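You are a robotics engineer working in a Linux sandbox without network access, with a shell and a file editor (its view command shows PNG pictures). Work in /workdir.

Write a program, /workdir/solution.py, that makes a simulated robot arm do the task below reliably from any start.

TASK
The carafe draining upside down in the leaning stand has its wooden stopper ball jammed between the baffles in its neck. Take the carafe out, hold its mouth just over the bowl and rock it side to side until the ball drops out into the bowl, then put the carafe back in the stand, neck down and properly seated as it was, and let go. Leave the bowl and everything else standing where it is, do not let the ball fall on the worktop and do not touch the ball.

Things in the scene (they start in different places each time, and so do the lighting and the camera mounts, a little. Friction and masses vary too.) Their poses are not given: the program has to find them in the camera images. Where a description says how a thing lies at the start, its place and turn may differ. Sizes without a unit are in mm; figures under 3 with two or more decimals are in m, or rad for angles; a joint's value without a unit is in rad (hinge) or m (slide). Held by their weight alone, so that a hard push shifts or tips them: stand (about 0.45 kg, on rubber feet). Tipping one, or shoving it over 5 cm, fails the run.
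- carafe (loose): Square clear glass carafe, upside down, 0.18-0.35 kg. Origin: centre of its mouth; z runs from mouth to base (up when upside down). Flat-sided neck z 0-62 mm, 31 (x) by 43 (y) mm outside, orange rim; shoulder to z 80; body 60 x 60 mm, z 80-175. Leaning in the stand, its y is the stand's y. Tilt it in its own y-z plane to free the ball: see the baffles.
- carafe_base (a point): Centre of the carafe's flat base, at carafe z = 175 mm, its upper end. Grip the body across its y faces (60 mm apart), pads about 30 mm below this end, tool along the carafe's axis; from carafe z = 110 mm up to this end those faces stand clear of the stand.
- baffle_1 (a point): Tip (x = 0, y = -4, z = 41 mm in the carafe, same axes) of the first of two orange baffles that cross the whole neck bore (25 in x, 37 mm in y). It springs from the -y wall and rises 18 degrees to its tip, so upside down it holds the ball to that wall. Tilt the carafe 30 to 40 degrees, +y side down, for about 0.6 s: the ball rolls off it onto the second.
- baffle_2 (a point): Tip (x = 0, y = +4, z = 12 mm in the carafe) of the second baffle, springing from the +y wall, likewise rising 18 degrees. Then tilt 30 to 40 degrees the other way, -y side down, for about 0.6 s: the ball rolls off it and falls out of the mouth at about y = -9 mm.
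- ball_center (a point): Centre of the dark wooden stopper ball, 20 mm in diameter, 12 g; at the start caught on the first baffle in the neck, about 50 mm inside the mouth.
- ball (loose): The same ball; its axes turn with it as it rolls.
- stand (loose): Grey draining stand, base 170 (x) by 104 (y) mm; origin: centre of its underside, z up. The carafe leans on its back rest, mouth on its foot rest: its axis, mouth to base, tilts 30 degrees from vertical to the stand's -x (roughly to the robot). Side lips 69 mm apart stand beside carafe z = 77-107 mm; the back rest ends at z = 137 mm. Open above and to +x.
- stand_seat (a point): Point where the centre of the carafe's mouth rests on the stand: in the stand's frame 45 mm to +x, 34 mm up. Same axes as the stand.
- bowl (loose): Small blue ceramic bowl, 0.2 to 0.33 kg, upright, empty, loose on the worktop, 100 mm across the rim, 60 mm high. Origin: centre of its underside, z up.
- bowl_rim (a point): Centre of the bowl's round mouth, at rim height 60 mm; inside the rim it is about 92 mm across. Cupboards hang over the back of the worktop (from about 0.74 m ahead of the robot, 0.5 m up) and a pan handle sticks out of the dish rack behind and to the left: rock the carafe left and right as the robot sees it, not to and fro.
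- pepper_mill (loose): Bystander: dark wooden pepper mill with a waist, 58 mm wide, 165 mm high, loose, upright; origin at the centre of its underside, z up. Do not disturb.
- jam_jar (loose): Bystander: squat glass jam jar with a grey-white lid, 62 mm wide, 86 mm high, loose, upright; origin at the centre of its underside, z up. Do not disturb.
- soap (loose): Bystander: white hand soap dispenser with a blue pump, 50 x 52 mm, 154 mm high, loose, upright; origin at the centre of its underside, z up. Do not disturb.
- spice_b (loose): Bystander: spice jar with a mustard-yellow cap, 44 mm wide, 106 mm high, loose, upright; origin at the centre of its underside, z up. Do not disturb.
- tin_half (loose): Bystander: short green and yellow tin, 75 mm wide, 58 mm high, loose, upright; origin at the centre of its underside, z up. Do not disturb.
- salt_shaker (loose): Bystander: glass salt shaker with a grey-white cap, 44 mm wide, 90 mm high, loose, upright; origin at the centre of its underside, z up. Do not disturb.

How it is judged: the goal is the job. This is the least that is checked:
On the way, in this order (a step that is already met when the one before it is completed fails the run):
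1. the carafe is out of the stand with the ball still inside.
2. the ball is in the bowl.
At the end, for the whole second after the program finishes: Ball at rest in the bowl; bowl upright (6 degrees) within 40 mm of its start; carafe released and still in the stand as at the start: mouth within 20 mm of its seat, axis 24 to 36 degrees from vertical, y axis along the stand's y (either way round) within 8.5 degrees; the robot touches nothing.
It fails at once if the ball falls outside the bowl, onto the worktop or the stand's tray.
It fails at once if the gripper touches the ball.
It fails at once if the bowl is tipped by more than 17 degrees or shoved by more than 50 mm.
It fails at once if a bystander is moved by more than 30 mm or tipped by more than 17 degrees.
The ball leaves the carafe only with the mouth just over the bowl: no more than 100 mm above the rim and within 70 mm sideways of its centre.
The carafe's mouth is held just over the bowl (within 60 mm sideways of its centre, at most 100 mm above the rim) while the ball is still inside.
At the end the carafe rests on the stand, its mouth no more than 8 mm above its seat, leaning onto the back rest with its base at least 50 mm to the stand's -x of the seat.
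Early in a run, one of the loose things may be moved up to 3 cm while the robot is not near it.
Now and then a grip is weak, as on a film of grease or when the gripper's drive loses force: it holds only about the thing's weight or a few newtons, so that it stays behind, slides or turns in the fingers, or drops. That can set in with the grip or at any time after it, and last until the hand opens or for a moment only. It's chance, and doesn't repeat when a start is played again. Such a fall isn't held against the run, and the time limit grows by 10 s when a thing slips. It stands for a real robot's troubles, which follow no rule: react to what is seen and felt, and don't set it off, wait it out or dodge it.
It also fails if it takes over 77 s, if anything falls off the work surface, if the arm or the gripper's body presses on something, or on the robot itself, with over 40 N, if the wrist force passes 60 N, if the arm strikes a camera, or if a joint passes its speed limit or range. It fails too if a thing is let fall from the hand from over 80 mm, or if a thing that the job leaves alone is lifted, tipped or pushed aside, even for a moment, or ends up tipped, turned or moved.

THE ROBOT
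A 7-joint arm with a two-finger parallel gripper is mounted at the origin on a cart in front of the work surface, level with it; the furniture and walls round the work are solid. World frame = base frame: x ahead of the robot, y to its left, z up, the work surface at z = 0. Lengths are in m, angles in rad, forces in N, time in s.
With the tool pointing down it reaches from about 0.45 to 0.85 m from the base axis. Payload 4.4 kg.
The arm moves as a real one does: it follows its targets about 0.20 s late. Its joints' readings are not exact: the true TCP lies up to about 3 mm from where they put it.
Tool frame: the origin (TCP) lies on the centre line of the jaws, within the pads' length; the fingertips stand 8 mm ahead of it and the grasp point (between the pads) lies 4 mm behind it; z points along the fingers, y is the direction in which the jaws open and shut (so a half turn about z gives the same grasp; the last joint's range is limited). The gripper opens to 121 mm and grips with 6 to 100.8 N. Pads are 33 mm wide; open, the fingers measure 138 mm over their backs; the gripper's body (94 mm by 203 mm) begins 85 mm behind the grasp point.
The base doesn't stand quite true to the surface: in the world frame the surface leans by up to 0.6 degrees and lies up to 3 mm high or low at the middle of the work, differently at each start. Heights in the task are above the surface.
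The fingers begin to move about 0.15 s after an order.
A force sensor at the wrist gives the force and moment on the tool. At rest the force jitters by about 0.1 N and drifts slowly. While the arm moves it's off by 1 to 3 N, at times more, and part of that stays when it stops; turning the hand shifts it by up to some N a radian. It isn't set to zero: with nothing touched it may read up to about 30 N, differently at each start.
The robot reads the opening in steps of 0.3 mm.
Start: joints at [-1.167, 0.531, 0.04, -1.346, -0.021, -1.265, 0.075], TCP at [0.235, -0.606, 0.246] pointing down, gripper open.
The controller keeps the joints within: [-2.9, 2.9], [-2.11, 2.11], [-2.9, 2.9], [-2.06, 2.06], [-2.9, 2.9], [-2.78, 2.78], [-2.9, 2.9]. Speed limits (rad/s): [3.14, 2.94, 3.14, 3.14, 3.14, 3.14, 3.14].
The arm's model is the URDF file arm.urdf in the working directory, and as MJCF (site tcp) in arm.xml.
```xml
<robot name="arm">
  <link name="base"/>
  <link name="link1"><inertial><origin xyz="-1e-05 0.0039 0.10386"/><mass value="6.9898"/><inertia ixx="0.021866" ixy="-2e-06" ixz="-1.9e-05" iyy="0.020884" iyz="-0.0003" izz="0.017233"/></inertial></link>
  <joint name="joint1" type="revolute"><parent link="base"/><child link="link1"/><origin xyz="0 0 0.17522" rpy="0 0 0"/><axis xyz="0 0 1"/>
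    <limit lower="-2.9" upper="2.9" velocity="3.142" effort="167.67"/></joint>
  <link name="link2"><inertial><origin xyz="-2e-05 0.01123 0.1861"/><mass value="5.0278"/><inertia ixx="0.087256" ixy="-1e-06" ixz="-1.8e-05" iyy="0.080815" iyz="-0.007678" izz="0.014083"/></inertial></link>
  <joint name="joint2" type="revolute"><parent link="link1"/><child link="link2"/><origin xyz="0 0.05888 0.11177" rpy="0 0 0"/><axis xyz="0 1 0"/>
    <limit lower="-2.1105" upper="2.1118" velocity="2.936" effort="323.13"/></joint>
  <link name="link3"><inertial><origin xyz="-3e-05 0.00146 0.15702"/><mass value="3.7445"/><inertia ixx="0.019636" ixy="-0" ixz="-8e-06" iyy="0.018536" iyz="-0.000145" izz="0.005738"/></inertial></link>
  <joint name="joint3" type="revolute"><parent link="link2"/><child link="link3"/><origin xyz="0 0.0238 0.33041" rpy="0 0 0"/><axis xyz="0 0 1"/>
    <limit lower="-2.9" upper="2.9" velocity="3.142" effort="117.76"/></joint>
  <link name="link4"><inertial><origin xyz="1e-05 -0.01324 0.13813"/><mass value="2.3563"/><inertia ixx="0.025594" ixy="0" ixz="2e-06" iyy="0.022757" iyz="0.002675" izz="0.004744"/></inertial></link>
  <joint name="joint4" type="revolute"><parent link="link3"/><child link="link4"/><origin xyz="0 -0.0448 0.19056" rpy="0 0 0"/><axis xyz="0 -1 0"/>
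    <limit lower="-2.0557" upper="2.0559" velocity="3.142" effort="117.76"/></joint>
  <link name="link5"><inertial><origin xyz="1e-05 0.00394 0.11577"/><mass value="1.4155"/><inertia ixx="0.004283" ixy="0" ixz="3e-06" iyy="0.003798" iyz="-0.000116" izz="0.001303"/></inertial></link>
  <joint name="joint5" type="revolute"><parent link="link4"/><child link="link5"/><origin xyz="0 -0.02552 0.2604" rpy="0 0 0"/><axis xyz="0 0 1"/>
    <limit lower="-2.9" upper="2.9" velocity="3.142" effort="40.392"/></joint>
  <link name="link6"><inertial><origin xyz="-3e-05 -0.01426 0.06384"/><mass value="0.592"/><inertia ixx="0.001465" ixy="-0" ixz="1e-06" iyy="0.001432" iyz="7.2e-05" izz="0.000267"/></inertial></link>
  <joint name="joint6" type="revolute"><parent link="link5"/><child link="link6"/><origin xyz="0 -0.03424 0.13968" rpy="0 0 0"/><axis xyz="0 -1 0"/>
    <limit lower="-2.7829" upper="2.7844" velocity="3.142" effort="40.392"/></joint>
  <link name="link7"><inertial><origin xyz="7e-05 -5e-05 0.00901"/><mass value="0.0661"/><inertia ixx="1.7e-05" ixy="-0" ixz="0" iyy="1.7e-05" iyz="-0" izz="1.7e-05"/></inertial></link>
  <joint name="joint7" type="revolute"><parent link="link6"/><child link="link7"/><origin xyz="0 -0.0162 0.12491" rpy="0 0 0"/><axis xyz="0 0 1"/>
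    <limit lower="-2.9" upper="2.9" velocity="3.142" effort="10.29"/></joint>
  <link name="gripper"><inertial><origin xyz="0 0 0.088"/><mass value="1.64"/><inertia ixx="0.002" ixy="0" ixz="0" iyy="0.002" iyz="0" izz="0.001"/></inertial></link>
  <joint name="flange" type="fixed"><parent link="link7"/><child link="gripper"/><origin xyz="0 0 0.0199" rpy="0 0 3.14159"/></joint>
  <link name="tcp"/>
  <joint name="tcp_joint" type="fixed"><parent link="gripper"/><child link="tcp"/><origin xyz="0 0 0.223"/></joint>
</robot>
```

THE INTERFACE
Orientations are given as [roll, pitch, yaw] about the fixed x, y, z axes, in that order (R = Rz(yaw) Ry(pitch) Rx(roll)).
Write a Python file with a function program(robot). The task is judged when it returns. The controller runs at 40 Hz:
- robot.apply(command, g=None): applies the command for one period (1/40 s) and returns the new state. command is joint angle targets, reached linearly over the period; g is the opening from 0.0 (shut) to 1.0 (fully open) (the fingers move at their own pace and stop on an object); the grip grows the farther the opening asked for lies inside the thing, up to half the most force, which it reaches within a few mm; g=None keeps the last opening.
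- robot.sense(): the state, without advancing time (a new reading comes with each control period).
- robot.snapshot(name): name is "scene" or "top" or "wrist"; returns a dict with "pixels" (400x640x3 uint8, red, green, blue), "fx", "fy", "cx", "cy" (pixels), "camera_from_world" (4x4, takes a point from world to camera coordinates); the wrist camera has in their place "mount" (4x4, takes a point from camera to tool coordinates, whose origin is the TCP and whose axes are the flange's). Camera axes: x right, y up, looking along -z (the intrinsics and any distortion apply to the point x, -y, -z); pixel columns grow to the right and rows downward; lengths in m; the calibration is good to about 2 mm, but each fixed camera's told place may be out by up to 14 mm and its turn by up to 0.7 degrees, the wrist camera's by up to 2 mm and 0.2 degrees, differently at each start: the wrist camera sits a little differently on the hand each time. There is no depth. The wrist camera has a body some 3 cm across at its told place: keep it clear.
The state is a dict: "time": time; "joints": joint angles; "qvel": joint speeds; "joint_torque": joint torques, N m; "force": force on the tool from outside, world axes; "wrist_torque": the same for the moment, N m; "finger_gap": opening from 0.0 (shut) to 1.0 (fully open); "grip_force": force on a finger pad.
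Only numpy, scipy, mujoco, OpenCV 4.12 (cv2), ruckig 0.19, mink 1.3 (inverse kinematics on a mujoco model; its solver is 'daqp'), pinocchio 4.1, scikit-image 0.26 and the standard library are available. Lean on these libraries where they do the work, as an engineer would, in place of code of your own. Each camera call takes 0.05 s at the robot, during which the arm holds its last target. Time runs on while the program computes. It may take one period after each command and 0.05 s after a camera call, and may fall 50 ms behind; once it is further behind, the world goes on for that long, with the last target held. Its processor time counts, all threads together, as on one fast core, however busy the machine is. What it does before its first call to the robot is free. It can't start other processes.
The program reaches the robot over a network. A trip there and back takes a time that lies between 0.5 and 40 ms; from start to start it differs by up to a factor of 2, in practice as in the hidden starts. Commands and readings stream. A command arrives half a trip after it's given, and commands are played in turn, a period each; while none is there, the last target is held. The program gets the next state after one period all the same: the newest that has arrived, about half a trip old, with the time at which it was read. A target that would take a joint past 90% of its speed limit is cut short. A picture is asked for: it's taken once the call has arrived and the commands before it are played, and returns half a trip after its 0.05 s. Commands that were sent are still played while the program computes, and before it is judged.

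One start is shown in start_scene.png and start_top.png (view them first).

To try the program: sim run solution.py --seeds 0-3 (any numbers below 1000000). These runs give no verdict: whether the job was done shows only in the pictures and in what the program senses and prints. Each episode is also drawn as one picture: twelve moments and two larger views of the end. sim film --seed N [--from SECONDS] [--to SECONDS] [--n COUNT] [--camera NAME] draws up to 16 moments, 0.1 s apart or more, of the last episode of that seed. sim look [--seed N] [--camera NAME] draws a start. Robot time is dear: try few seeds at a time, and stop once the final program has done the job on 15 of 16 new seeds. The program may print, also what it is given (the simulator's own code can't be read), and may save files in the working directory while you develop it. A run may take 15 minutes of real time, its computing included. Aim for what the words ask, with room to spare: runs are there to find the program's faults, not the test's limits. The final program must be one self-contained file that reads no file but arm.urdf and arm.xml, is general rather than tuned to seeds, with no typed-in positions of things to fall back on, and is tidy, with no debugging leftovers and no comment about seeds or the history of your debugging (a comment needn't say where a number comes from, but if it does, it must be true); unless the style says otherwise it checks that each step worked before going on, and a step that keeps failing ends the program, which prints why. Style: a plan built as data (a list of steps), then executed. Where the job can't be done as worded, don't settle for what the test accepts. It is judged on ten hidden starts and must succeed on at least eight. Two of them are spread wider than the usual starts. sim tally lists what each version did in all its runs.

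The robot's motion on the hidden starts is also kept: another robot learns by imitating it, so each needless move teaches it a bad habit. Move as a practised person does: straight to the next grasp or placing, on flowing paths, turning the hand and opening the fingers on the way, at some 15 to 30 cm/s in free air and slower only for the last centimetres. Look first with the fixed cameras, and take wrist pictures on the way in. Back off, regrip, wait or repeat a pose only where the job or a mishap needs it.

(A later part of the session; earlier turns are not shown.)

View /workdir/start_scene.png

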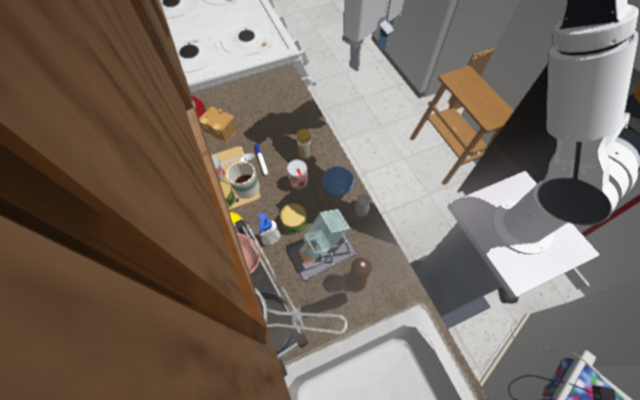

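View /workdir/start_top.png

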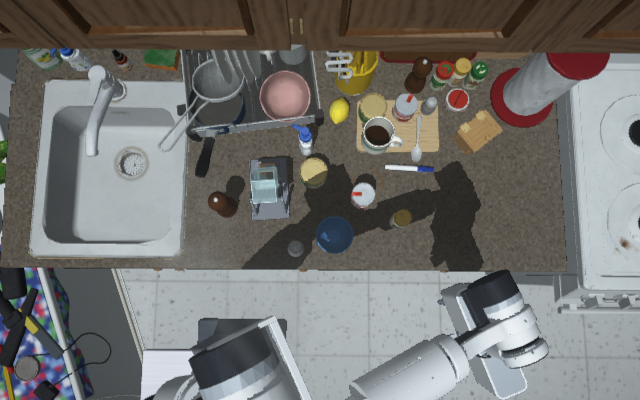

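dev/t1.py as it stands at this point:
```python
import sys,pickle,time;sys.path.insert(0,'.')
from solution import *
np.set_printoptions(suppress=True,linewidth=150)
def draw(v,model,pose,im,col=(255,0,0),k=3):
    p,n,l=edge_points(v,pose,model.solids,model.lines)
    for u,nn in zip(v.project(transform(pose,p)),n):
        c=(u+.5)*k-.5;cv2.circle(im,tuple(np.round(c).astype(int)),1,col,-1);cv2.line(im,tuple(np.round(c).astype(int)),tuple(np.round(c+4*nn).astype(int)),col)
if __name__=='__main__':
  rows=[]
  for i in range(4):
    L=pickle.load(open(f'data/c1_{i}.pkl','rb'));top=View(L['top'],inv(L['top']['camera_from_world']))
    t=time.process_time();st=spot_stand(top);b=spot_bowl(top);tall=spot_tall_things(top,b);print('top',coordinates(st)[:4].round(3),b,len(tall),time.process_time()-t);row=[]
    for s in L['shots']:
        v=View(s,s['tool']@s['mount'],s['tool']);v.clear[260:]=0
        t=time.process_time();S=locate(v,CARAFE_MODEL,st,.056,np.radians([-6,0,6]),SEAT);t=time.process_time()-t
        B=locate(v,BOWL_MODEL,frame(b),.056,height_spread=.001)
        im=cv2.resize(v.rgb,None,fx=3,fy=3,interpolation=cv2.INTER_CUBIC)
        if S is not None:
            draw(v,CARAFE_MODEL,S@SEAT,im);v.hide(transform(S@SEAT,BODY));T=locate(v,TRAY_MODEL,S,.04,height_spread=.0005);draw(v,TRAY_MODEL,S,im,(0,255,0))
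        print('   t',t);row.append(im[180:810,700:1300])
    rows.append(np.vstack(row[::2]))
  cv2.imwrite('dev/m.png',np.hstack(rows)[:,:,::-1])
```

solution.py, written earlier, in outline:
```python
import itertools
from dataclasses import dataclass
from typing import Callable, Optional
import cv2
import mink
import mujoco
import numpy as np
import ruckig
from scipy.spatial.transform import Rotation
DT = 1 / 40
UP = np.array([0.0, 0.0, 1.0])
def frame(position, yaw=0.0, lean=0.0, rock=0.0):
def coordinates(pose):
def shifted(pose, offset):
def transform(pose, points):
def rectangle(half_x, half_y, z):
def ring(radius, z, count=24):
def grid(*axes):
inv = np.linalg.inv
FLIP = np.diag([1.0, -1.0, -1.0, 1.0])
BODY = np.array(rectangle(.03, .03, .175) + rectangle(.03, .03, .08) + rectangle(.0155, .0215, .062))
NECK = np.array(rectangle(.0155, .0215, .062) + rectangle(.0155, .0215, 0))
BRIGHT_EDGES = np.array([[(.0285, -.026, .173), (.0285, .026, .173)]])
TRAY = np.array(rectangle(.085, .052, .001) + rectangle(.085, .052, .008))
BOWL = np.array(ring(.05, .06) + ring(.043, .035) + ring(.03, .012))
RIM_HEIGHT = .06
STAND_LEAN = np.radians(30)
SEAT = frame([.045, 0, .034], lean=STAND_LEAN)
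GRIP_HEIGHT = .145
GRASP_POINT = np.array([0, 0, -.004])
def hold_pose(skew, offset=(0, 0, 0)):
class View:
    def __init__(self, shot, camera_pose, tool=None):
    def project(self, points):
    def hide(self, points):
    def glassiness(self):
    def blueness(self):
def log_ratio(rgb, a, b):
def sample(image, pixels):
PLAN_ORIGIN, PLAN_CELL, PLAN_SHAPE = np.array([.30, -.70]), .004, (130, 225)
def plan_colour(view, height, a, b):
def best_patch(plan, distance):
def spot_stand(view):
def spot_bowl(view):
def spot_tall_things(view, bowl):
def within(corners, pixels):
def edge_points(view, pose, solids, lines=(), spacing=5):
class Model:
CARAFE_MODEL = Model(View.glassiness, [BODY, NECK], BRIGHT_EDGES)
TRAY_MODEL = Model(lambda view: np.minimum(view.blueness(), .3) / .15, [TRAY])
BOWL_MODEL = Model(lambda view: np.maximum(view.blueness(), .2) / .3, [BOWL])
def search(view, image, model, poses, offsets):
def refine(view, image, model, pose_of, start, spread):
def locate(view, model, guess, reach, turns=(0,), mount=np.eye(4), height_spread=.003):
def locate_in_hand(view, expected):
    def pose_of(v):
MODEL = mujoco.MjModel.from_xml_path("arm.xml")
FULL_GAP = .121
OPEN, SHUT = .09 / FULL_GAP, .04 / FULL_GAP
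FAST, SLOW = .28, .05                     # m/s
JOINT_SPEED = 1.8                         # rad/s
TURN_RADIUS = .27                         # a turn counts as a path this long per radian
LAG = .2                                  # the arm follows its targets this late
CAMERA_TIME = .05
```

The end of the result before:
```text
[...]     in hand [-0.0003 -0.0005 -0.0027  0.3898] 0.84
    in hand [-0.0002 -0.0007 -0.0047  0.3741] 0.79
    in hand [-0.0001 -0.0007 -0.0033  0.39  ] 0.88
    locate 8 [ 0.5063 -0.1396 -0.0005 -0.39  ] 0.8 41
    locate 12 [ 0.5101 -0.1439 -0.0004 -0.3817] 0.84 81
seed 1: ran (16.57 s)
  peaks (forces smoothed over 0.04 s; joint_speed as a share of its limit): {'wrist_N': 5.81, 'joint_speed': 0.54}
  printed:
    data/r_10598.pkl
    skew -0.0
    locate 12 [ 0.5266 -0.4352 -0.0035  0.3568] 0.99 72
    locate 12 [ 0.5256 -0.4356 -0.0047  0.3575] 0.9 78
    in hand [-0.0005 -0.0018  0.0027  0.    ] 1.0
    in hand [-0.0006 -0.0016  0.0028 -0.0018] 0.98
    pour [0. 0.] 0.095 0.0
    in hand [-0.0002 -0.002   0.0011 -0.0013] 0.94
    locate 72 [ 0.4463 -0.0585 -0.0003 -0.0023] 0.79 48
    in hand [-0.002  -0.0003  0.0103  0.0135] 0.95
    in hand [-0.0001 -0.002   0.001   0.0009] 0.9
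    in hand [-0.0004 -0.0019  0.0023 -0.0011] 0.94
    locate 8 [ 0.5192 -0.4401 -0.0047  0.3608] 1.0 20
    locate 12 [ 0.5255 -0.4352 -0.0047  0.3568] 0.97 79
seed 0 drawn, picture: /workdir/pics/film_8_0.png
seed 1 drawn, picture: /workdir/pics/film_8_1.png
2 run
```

```bash
cd /workdir; cat > dev/show.py <<'E'
import sys,pickle,cv2,numpy as np
out=[]
for f in sys.argv[1:]:
    L=pickle.load(open(f'data/r_{f}.pkl','rb'))
    for s in L['shots']:
        if s['name']=='wrist':
            im=s['pixels'][:270].copy();cv2.putText(im,'%.1f'%s['after']['time'],(5,20),0,.6,(255,255,0),2);out.append(im)
    out+=[out[0]*0]*(-len(out)%3)
cv2.imwrite('dev/m.png',np.vstack([np.hstack(out[i:i+3]) for i in range(0,len(out),3)])[:,:,::-1])
E
python3 dev/show.py 38053; cp dev/m.png dev/z.png; python3 dev/show.py 10598
```

View /workdir/dev/z.png

View /workdir/dev/m.png

View /workdir/pics/film_8_0.png

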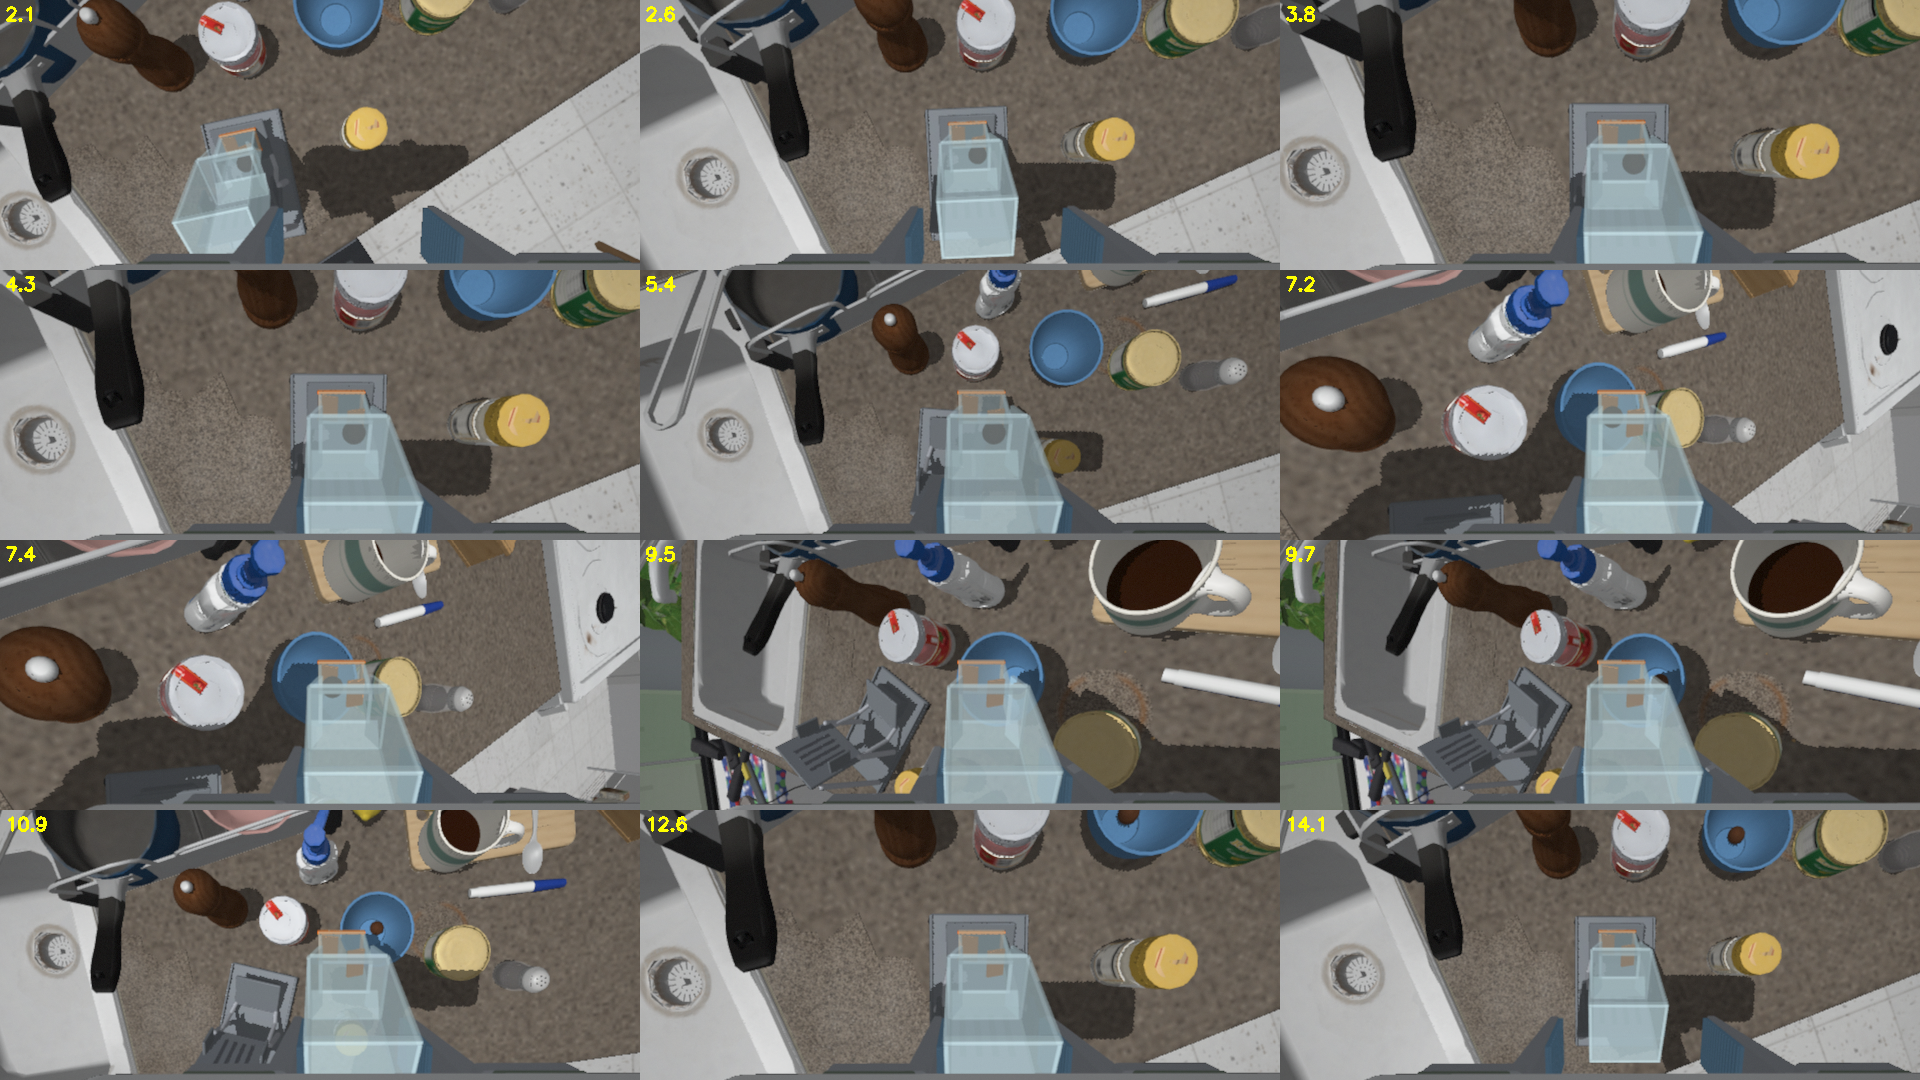

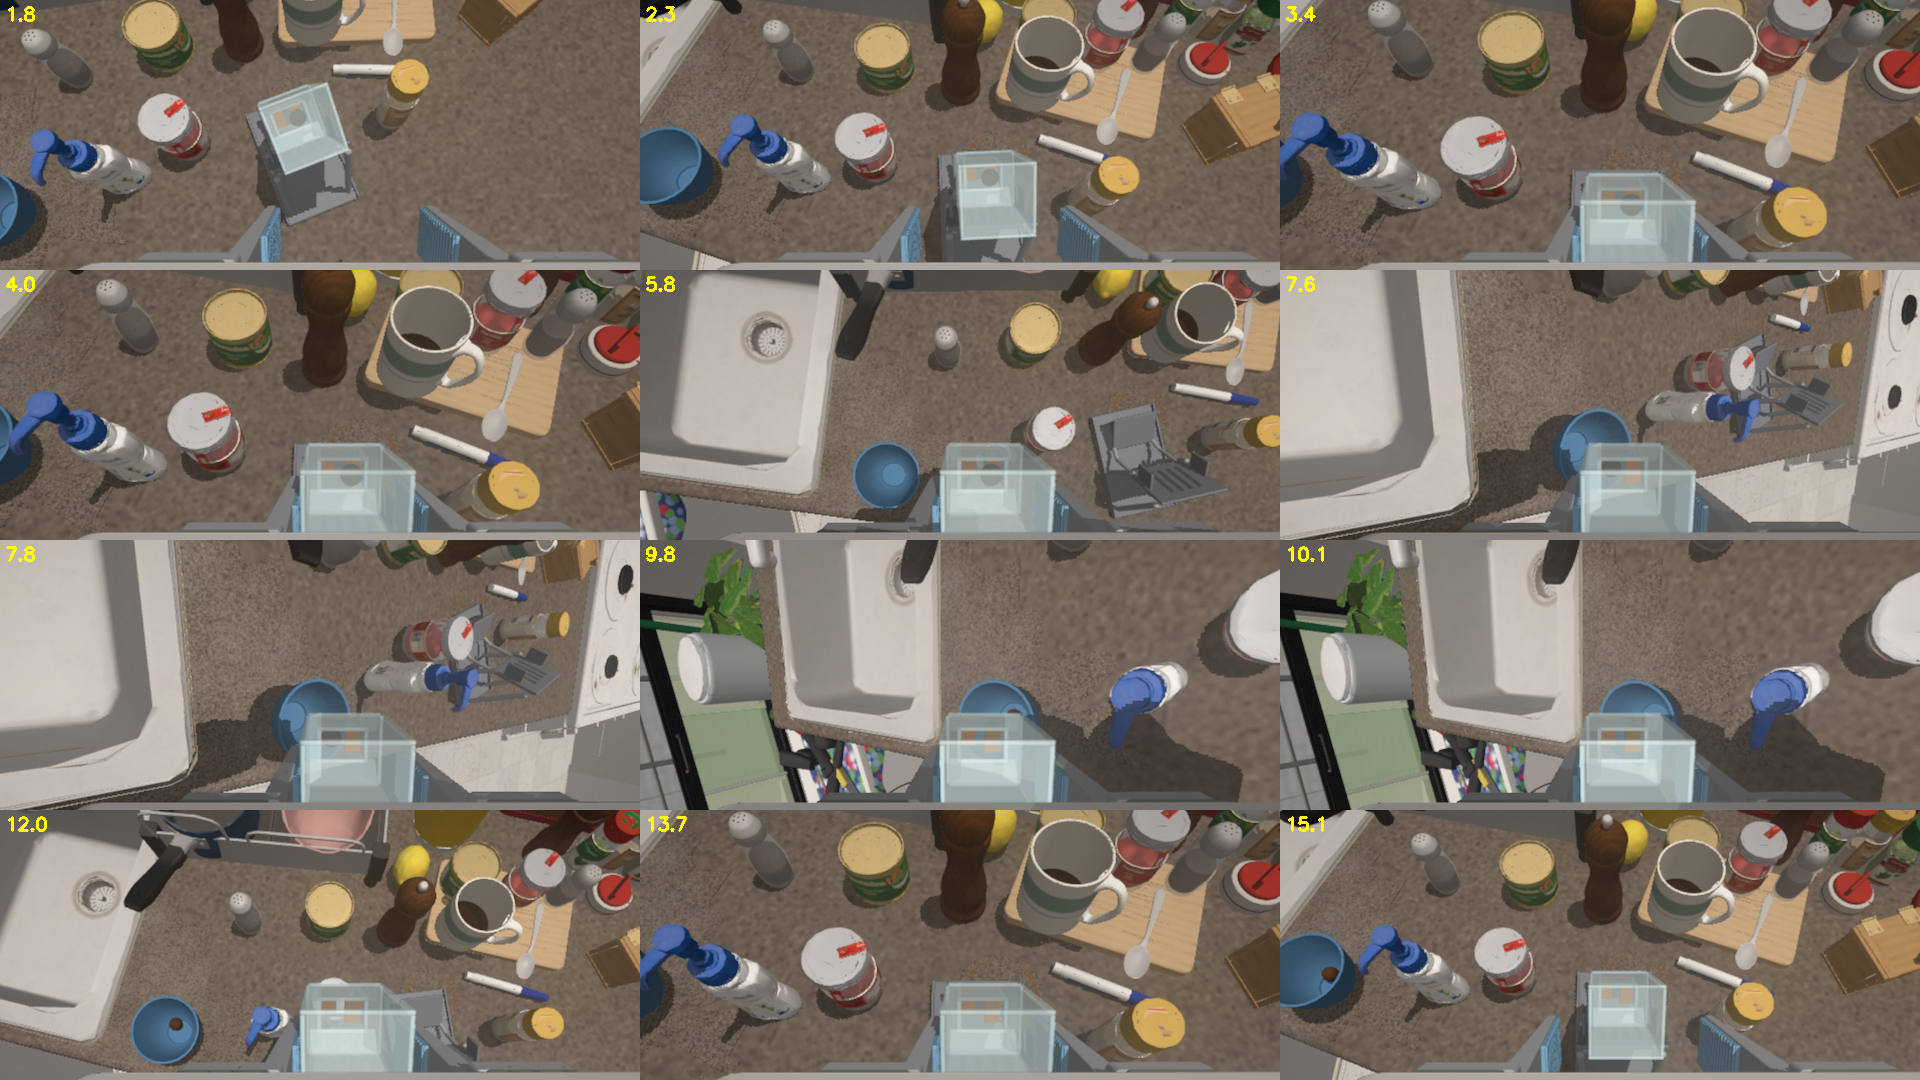

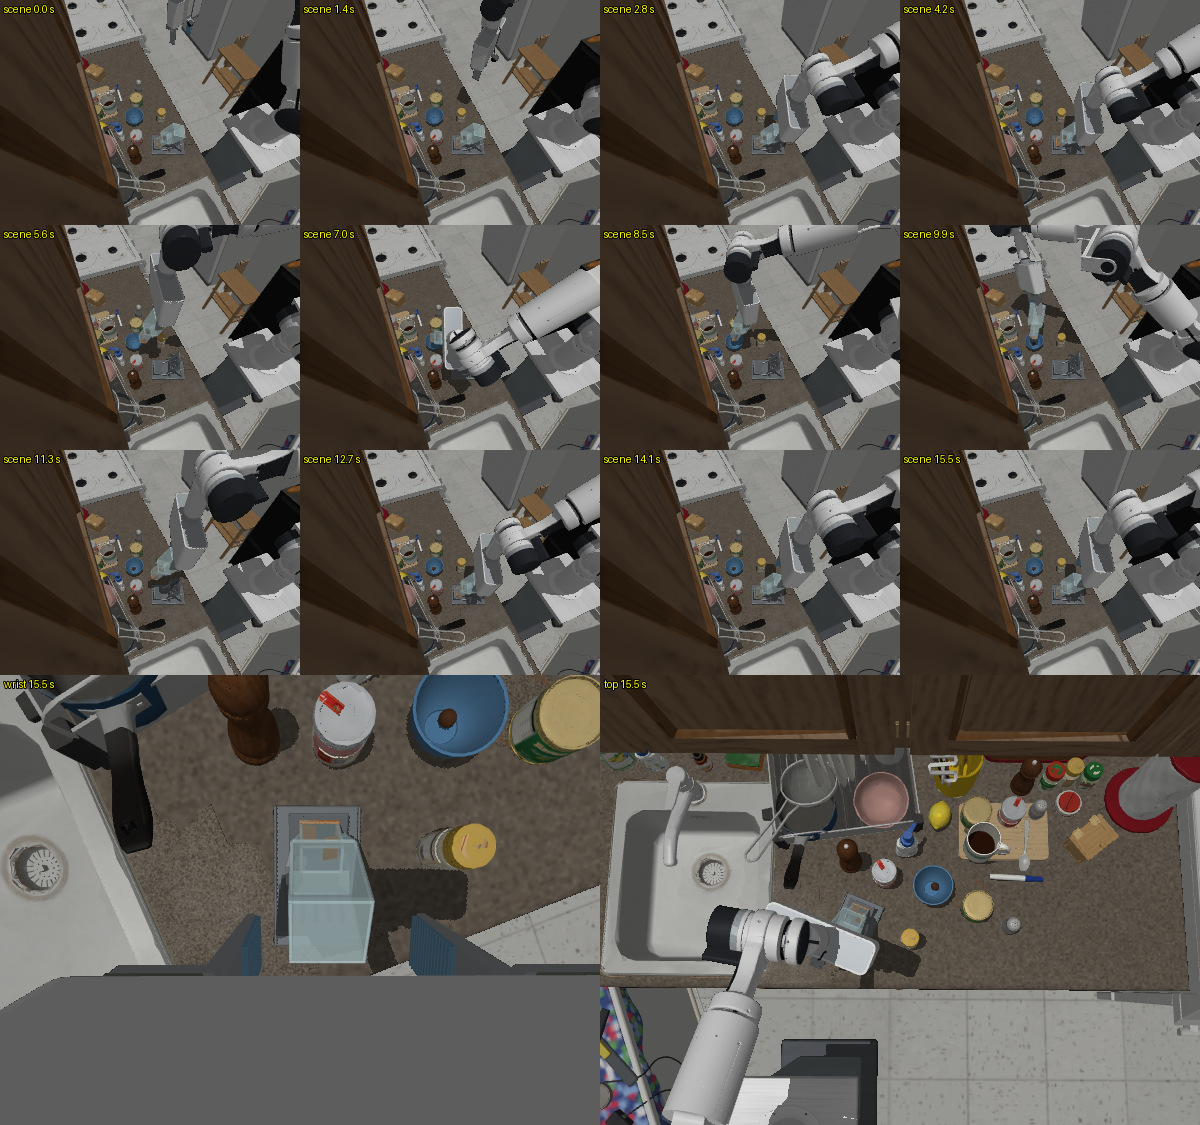

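```bash
cd /workdir; cat > dev/rep.py <<'E'
import sys,pickle;sys.path.insert(0,'.');sys.path.insert(0,'dev')
import solution;from solution import *
from t1 import draw
np.set_printoptions(suppress=True,linewidth=170,precision=4)
def load(f):return pickle.load(open(f'data/r_{f}.pkl','rb'))
class Fake:
    def __init__(s,sh):s.sh=sh;s.st=sh['before']
    def sense(s):return s.st
    def snapshot(s,n):s.st=s.sh['after'];return s.sh
def view(sh):
    a=Arm(Fake(sh));return a.wrist_view() if sh['name']=='wrist' else a.fixed_view(sh['name'])
E
cat > dev/t3.py <<'E'
from rep import *
out=[]
for f,sk in [(38053,.39),(10598,0)]:
    L=load(f);W=[s for s in L['shots'] if s['name']=='wrist']
    for k in [2,4,5,6,7,9]:
        v=view(W[k]);h=locate_in_hand(v,hold_pose(sk));im=cv2.resize(v.rgb,None,fx=4,fy=4,interpolation=cv2.INTER_CUBIC);draw(v,CARAFE_MODEL,v.tool@h,im,k=4);out.append(im[(110 if sk else 150)*4:][:600,285*4:440*4][:460])
    a=Arm(Fake(W[0]))
    for i,s in enumerate(L['states']):
        if i%3==0 and (W[2]['i']-22<i<W[3]['i']+10 or W[10]['i']-32<i<W[10]['i']+20):
            print('%.2f'%s['time'],s['force'].round(1),s['wrist_torque'].round(2),'%.1f %.1f'%(s['finger_gap']*121,s['grip_force']),(a.tool(s['joints'])[:3,3]*1000).round(1),(a.tool(L['cmd'][i][0])[2,3]*1000).round(1))
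    print([round(s['after']['time']-s['before']['time'],4) for s in W],[round(L['states'][s['i']]['time']-s['before']['time'],4) for s in W[:-1]])
cv2.imwrite('dev/m.png',np.vstack([np.hstack(out[i:i+3]) for i in range(0,12,3)])[:,:,::-1])
E
cd /workdir; PYTHONPATH=dev python3 dev/t3.py
```

View /workdir/dev/m.png

```text
Traceback (most recent call last):
  File "/workdir/dev/t3.py", line 1, in <module>
    from rep import *
  File "/workdir/dev/rep.py", line 2, in <module>
    import solution;from solution import *
    ^^^^^^^^^^^^^^^
  File "/workdir/solution.py", line 6, in <module>
    import cv2
ModuleNotFoundError: No module named 'cv2'
```

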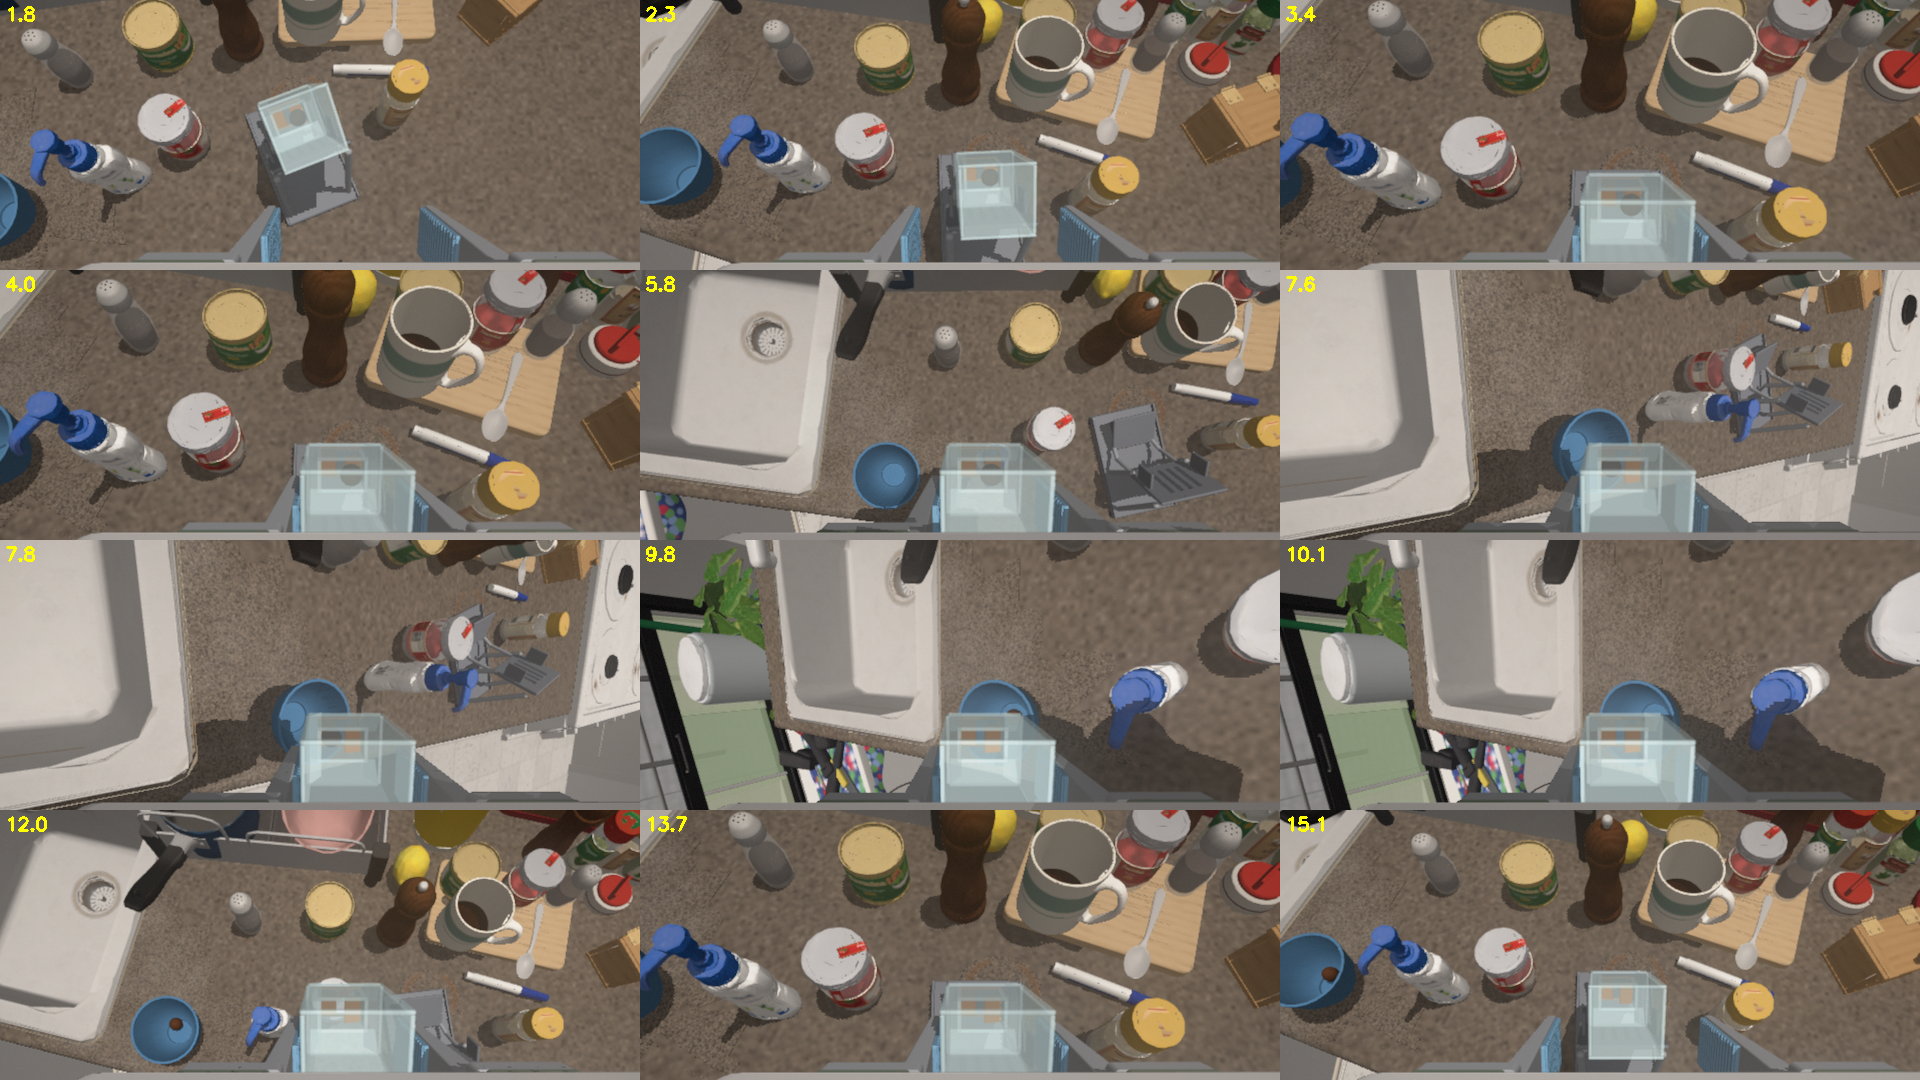

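```bash
cd /workdir; python3 dev/t3.py
```

View /workdir/dev/m.png

```text
in hand [-0.0002 -0.0007 -0.0032  0.391 ] 0.83
in hand [-0.0005 -0.0005 -0.0039  0.3772] 0.88
in hand [-0.0004 -0.0005 -0.0025  0.3902] 0.84
in hand [-0.0004 -0.0005 -0.0024  0.3907] 0.88
in hand [-0.0002 -0.0007 -0.0046  0.3747] 0.78
in hand [-0.0002 -0.0007 -0.003   0.3905] 0.88
3.14 [ -0.5   6.  -13.5] [0.21 0.32 0.06] 90.0 0.0 [ 483.5 -133.   162.9] 155.1
3.22 [ -0.5   6.  -13.2] [0.23 0.31 0.07] 90.0 0.0 [ 484.  -133.3  158.8] 155.1
3.29 [ -0.5   6.3 -13.1] [0.23 0.32 0.07] 90.0 0.0 [ 484.5 -133.5  157. ] 155.1
3.37 [ -0.6   6.1 -12.8] [0.21 0.31 0.06] 90.0 0.0 [ 484.9 -133.7  156.3] 155.1
3.44 [ -0.7   6.3 -12.7] [0.21 0.32 0.07] 89.7 0.0 [ 485.1 -133.9  156.1] 155.1
3.58 [ -0.7   6.4 -12.6] [0.23 0.33 0.07] 72.2 0.0 [ 485.1 -134.2  155.7] 155.1
3.66 [ -0.8   9.6 -12.9] [0.6  0.34 0.02] 59.9 0.4 [ 485.  -134.2  155.5] 155.1
3.80 [-1.4  6.7 -8.6] [0.19 0.38 0.  ] 59.9 50.4 [ 485.  -134.3  155.5] 155.2
3.88 [-1.4  6.4 -7.3] [ 0.1   0.37 -0.04] 59.9 50.4 [ 485.  -134.2  155.5] 156.3
3.95 [-0.9  6.2 -8.1] [ 0.05  0.24 -0.06] 59.9 50.4 [ 485.  -134.2  155.5] 159.4
4.03 [  1.1   5.9 -15.5] [ 0.09 -0.07  0.04] 59.9 50.4 [ 485.  -134.2  155.6] 164.3
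4.10 [  0.5   5.9 -16.1] [0.18 0.2  0.05] 59.9 50.4 [ 484.4 -133.9  157.1] 170.2
4.17 [ -0.9   6.2 -16.3] [0.3  0.51 0.07] 59.9 50.4 [ 483.6 -133.6  160.5] 176.1
4.25 [ -0.3   6.  -15.6] [0.29 0.45 0.06] 59.9 50.4 [ 484.  -133.7  165.6] 182.4
4.39 [ -0.7   6.6 -15.3] [0.27 0.42 0.07] 59.9 50.4 [ 485.  -134.2  176.5] 190.7
4.47 [ -0.3   6.6 -16.4] [0.28 0.44 0.07] 59.9 50.4 [ 485.  -134.2  181.1] 202.8
4.54 [ -0.3   6.9 -17.2] [0.29 0.48 0.07] 59.9 50.4 [ 484.5 -134.1  187. ] 218.9
11.77 [ -0.6   6.  -15.5] [0.29 0.45 0.07] 59.9 50.4 [ 485.2 -135.2  228.3] 184.9
11.84 [ -0.7   5.8 -15.7] [0.27 0.45 0.07] 59.9 50.4 [ 484.9 -135.   212.4] 174.7
11.92 [  0.3   6.3 -15.7] [0.29 0.44 0.08] 59.9 50.4 [ 484.5 -134.9  198. ] 167.4
11.99 [ -0.3   6.4 -16.5] [0.28 0.45 0.06] 59.9 50.4 [ 484.2 -134.9  185.9] 162.2
12.07 [ -0.3   6.3 -16.4] [0.28 0.46 0.07] 59.9 50.4 [ 484.  -134.9  176.4] 158.7
12.14 [ -0.2   6.2 -16.4] [0.27 0.45 0.07] 59.9 50.4 [ 484.1 -135.   169.3] 156.7
12.22 [ -0.5   6.  -15.7] [0.27 0.45 0.06] 59.9 50.4 [ 484.4 -135.1  164.1] 156.0
12.29 [ -0.5   6.6 -16.1] [0.28 0.45 0.07] 59.9 50.4 [ 484.6 -134.9  160.6] 156.0
12.37 [ -0.5   6.6 -15.8] [0.28 0.45 0.08] 59.9 50.4 [ 484.8 -134.7  158.5] 156.0
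12.44 [ -0.6   6.6 -15.5] [0.28 0.45 0.07] 59.9 50.4 [ 485.  -134.5  157.5] 156.0
12.52 [ -0.2   6.5 -15.6] [0.27 0.43 0.07] 59.9 50.4 [ 485.1 -134.4  157. ] 156.0
12.66 [ -0.2   6.4 -15.3] [0.28 0.44 0.07] 59.9 50.4 [ 485.2 -134.3  156.5] 156.0
12.73 [ -0.4   6.4 -15.4] [0.28 0.44 0.07] 59.9 50.4 [ 485.1 -134.3  156.4] 156.0
12.81 [ -0.3   6.7 -12.9] [0.23 0.32 0.06] 64.4 0.0 [ 485.2 -134.4  156.3] 156.0
12.88 [ -0.2   6.5 -12.6] [0.22 0.31 0.07] 75.1 0.0 [ 485.3 -134.4  156.4] 156.0
12.96 [ -0.2   6.4 -12.5] [0.22 0.31 0.06] 85.8 0.0 [ 485.3 -134.3  156.3] 156.6
13.03 [ -0.2   6.4 -12.6] [0.22 0.31 0.07] 89.0 0.0 [ 485.3 -134.3  156.3] 159.2
[0.0667, 0.0667, 0.0667, 0.0667, 0.0666, 0.0667, 0.0667, 0.0666, 0.0667, 0.0667, 0.0666, 0.0667] [0.0917, 0.0917, 0.0917, 0.0917, 0.0916, 0.0917, 0.0917, 0.0916, 0.0917, 0.0917, 0.0916]
in hand [-0.0005 -0.0018  0.0027  0.    ] 1.0
in hand [-0.0003 -0.0019  0.0013 -0.0011] 0.92
in hand [-0.0017 -0.0001  0.0085  0.0107] 0.91
in hand [-0.0017 -0.0002  0.0083  0.0082] 0.82
in hand [-0.0003 -0.002   0.0013 -0.    ] 0.9
in hand [-0.0005 -0.0018  0.0028 -0.0005] 0.92
2.77 [ 0.1 -2.1 -2.1] [-0.25  0.8  -0.04] 90.0 0.0 [ 497.  -445.9  160.5] 151.4
2.84 [ 0.6 -2.2 -2.3] [-0.26  0.8  -0.03] 90.0 0.0 [ 499.3 -444.9  155.9] 151.4
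2.92 [ 0.1 -2.3 -2.2] [-0.25  0.79 -0.04] 90.0 0.0 [ 500.6 -444.6  153.7] 151.4
2.99 [-0.  -2.4 -1.8] [-0.25  0.79 -0.03] 90.0 0.0 [ 501.2 -444.7  152.8] 151.4
3.07 [-0.  -2.3 -1.5] [-0.26  0.79 -0.03] 90.0 0.0 [ 501.4 -444.9  152.5] 151.4
3.21 [ 0.3 -2.3 -1.8] [-0.25  0.79 -0.04] 76.1 0.0 [ 501.6 -444.9  152.1] 151.4
3.28 [ 0.2 -2.2 -1.7] [-0.26  0.79 -0.03] 64.1 0.0 [ 501.6 -444.8  151.9] 151.4
3.42 [-1.4 -1.9  2.6] [0.18 0.7  0.13] 59.9 50.4 [ 501.6 -444.9  151.8] 151.4
3.50 [-1.8 -1.9  4. ] [0.25 0.63 0.15] 59.9 50.4 [ 501.6 -444.9  151.8] 152.0
3.58 [-1.2 -2.4  3.7] [0.14 0.55 0.09] 59.9 50.4 [ 501.6 -444.9  151.8] 154.5
3.65 [-0.3 -3.2  0.5] [-0.34  0.61 -0.13] 59.9 50.4 [ 501.6 -444.9  151.8] 158.8
3.73 [ 0.5 -1.9 -6. ] [-0.42  1.25 -0.03] 59.9 50.4 [ 501.3 -444.1  152.3] 164.5
3.80 [ 0.2 -1.9 -6.1] [-0.4   1.32 -0.01] 59.9 50.4 [ 500.9 -443.4  154.7] 170.5
3.88 [-0.1 -2.1 -5.9] [-0.43  1.26 -0.04] 59.9 50.4 [ 501.1 -443.8  159.6] 176.5
4.02 [-0.1 -2.1 -4.7] [-0.4   1.19 -0.03] 59.9 50.4 [ 501.7 -444.7  171.1] 184.0
4.09 [ 0.3 -2.3 -5.5] [-0.44  1.23 -0.05] 59.9 50.4 [ 501.8 -445.   176. ] 194.7
4.17 [-0.1 -2.2 -6.1] [-0.44  1.3  -0.04] 59.9 50.4 [ 501.5 -444.7  181.1] 209.8
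12.89 [ 0.8 -2.5 -4.8] [-0.42  1.21 -0.04] 59.9 50.4 [ 502.3 -444.   221.9] 179.0
12.97 [ 0.2 -2.1 -4.7] [-0.43  1.23 -0.04] 59.9 50.4 [ 502.3 -444.   206.3] 169.1
13.04 [-0.2 -2.  -4.9] [-0.42  1.26 -0.03] 59.9 50.4 [ 502.2 -443.9  192.2] 162.0
13.12 [ 0.1 -1.7 -5.3] [-0.42  1.26 -0.04] 59.9 50.4 [ 502.3 -444.   180.2] 157.0
13.19 [-0.1 -2.1 -5.4] [-0.42  1.26 -0.04] 59.9 50.4 [ 502.2 -444.2  170.7] 154.0
13.27 [ 0.6 -1.9 -5.6] [-0.43  1.26 -0.04] 59.9 50.4 [ 502.  -444.4  163.6] 152.6
13.34 [ 0.5 -2.5 -5.6] [-0.43  1.25 -0.04] 59.9 50.4 [ 501.9 -444.6  158.8] 152.3
13.42 [-0.  -2.5 -5.4] [-0.42  1.24 -0.04] 59.9 50.4 [ 501.8 -444.8  155.9] 152.3
13.49 [-0.  -2.2 -4.9] [-0.42  1.23 -0.04] 59.9 50.4 [ 501.8 -445.   154.4] 152.3
13.57 [ 0.2 -2.3 -4.8] [-0.4   1.22 -0.03] 59.9 50.4 [ 501.8 -445.1  153.8] 152.3
13.71 [ 0.1 -2.2 -4.9] [-0.41  1.22 -0.03] 59.9 50.4 [ 501.8 -445.1  153.2] 152.3
13.78 [ 0.2 -2.2 -5. ] [-0.41  1.22 -0.03] 59.9 50.4 [ 501.8 -445.1  152.9] 152.3
13.86 [ 0.3 -2.4 -1.5] [-0.29  0.77 -0.05] 61.5 0.0 [ 501.9 -445.   152.9] 152.3
13.93 [ 0.1 -2.1 -2. ] [-0.26  0.8  -0.03] 71.2 0.0 [ 502.  -444.9  152.9] 152.3
14.01 [ 0.2 -2.1 -1.9] [-0.26  0.8  -0.03] 82.9 0.0 [ 502.  -445.   152.9] 152.4
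14.08 [ 0.2 -2.1 -1.8] [-0.26  0.8  -0.04] 88.7 0.0 [ 502.  -444.9  152.9] 153.5
14.16 [ 0.2 -2.1 -1.6] [-0.25  0.79 -0.03] 89.7 0.0 [ 502.  -445.   152.8] 156.9
[0.0667, 0.0667, 0.0667, 0.0667, 0.0666, 0.0667, 0.0667, 0.0666, 0.0667, 0.0667, 0.0666, 0.0667] [0.0917, 0.0917, 0.0917, 0.0917, 0.0916, 0.0917, 0.0917, 0.0916, 0.0917, 0.0917, 0.0916]
```

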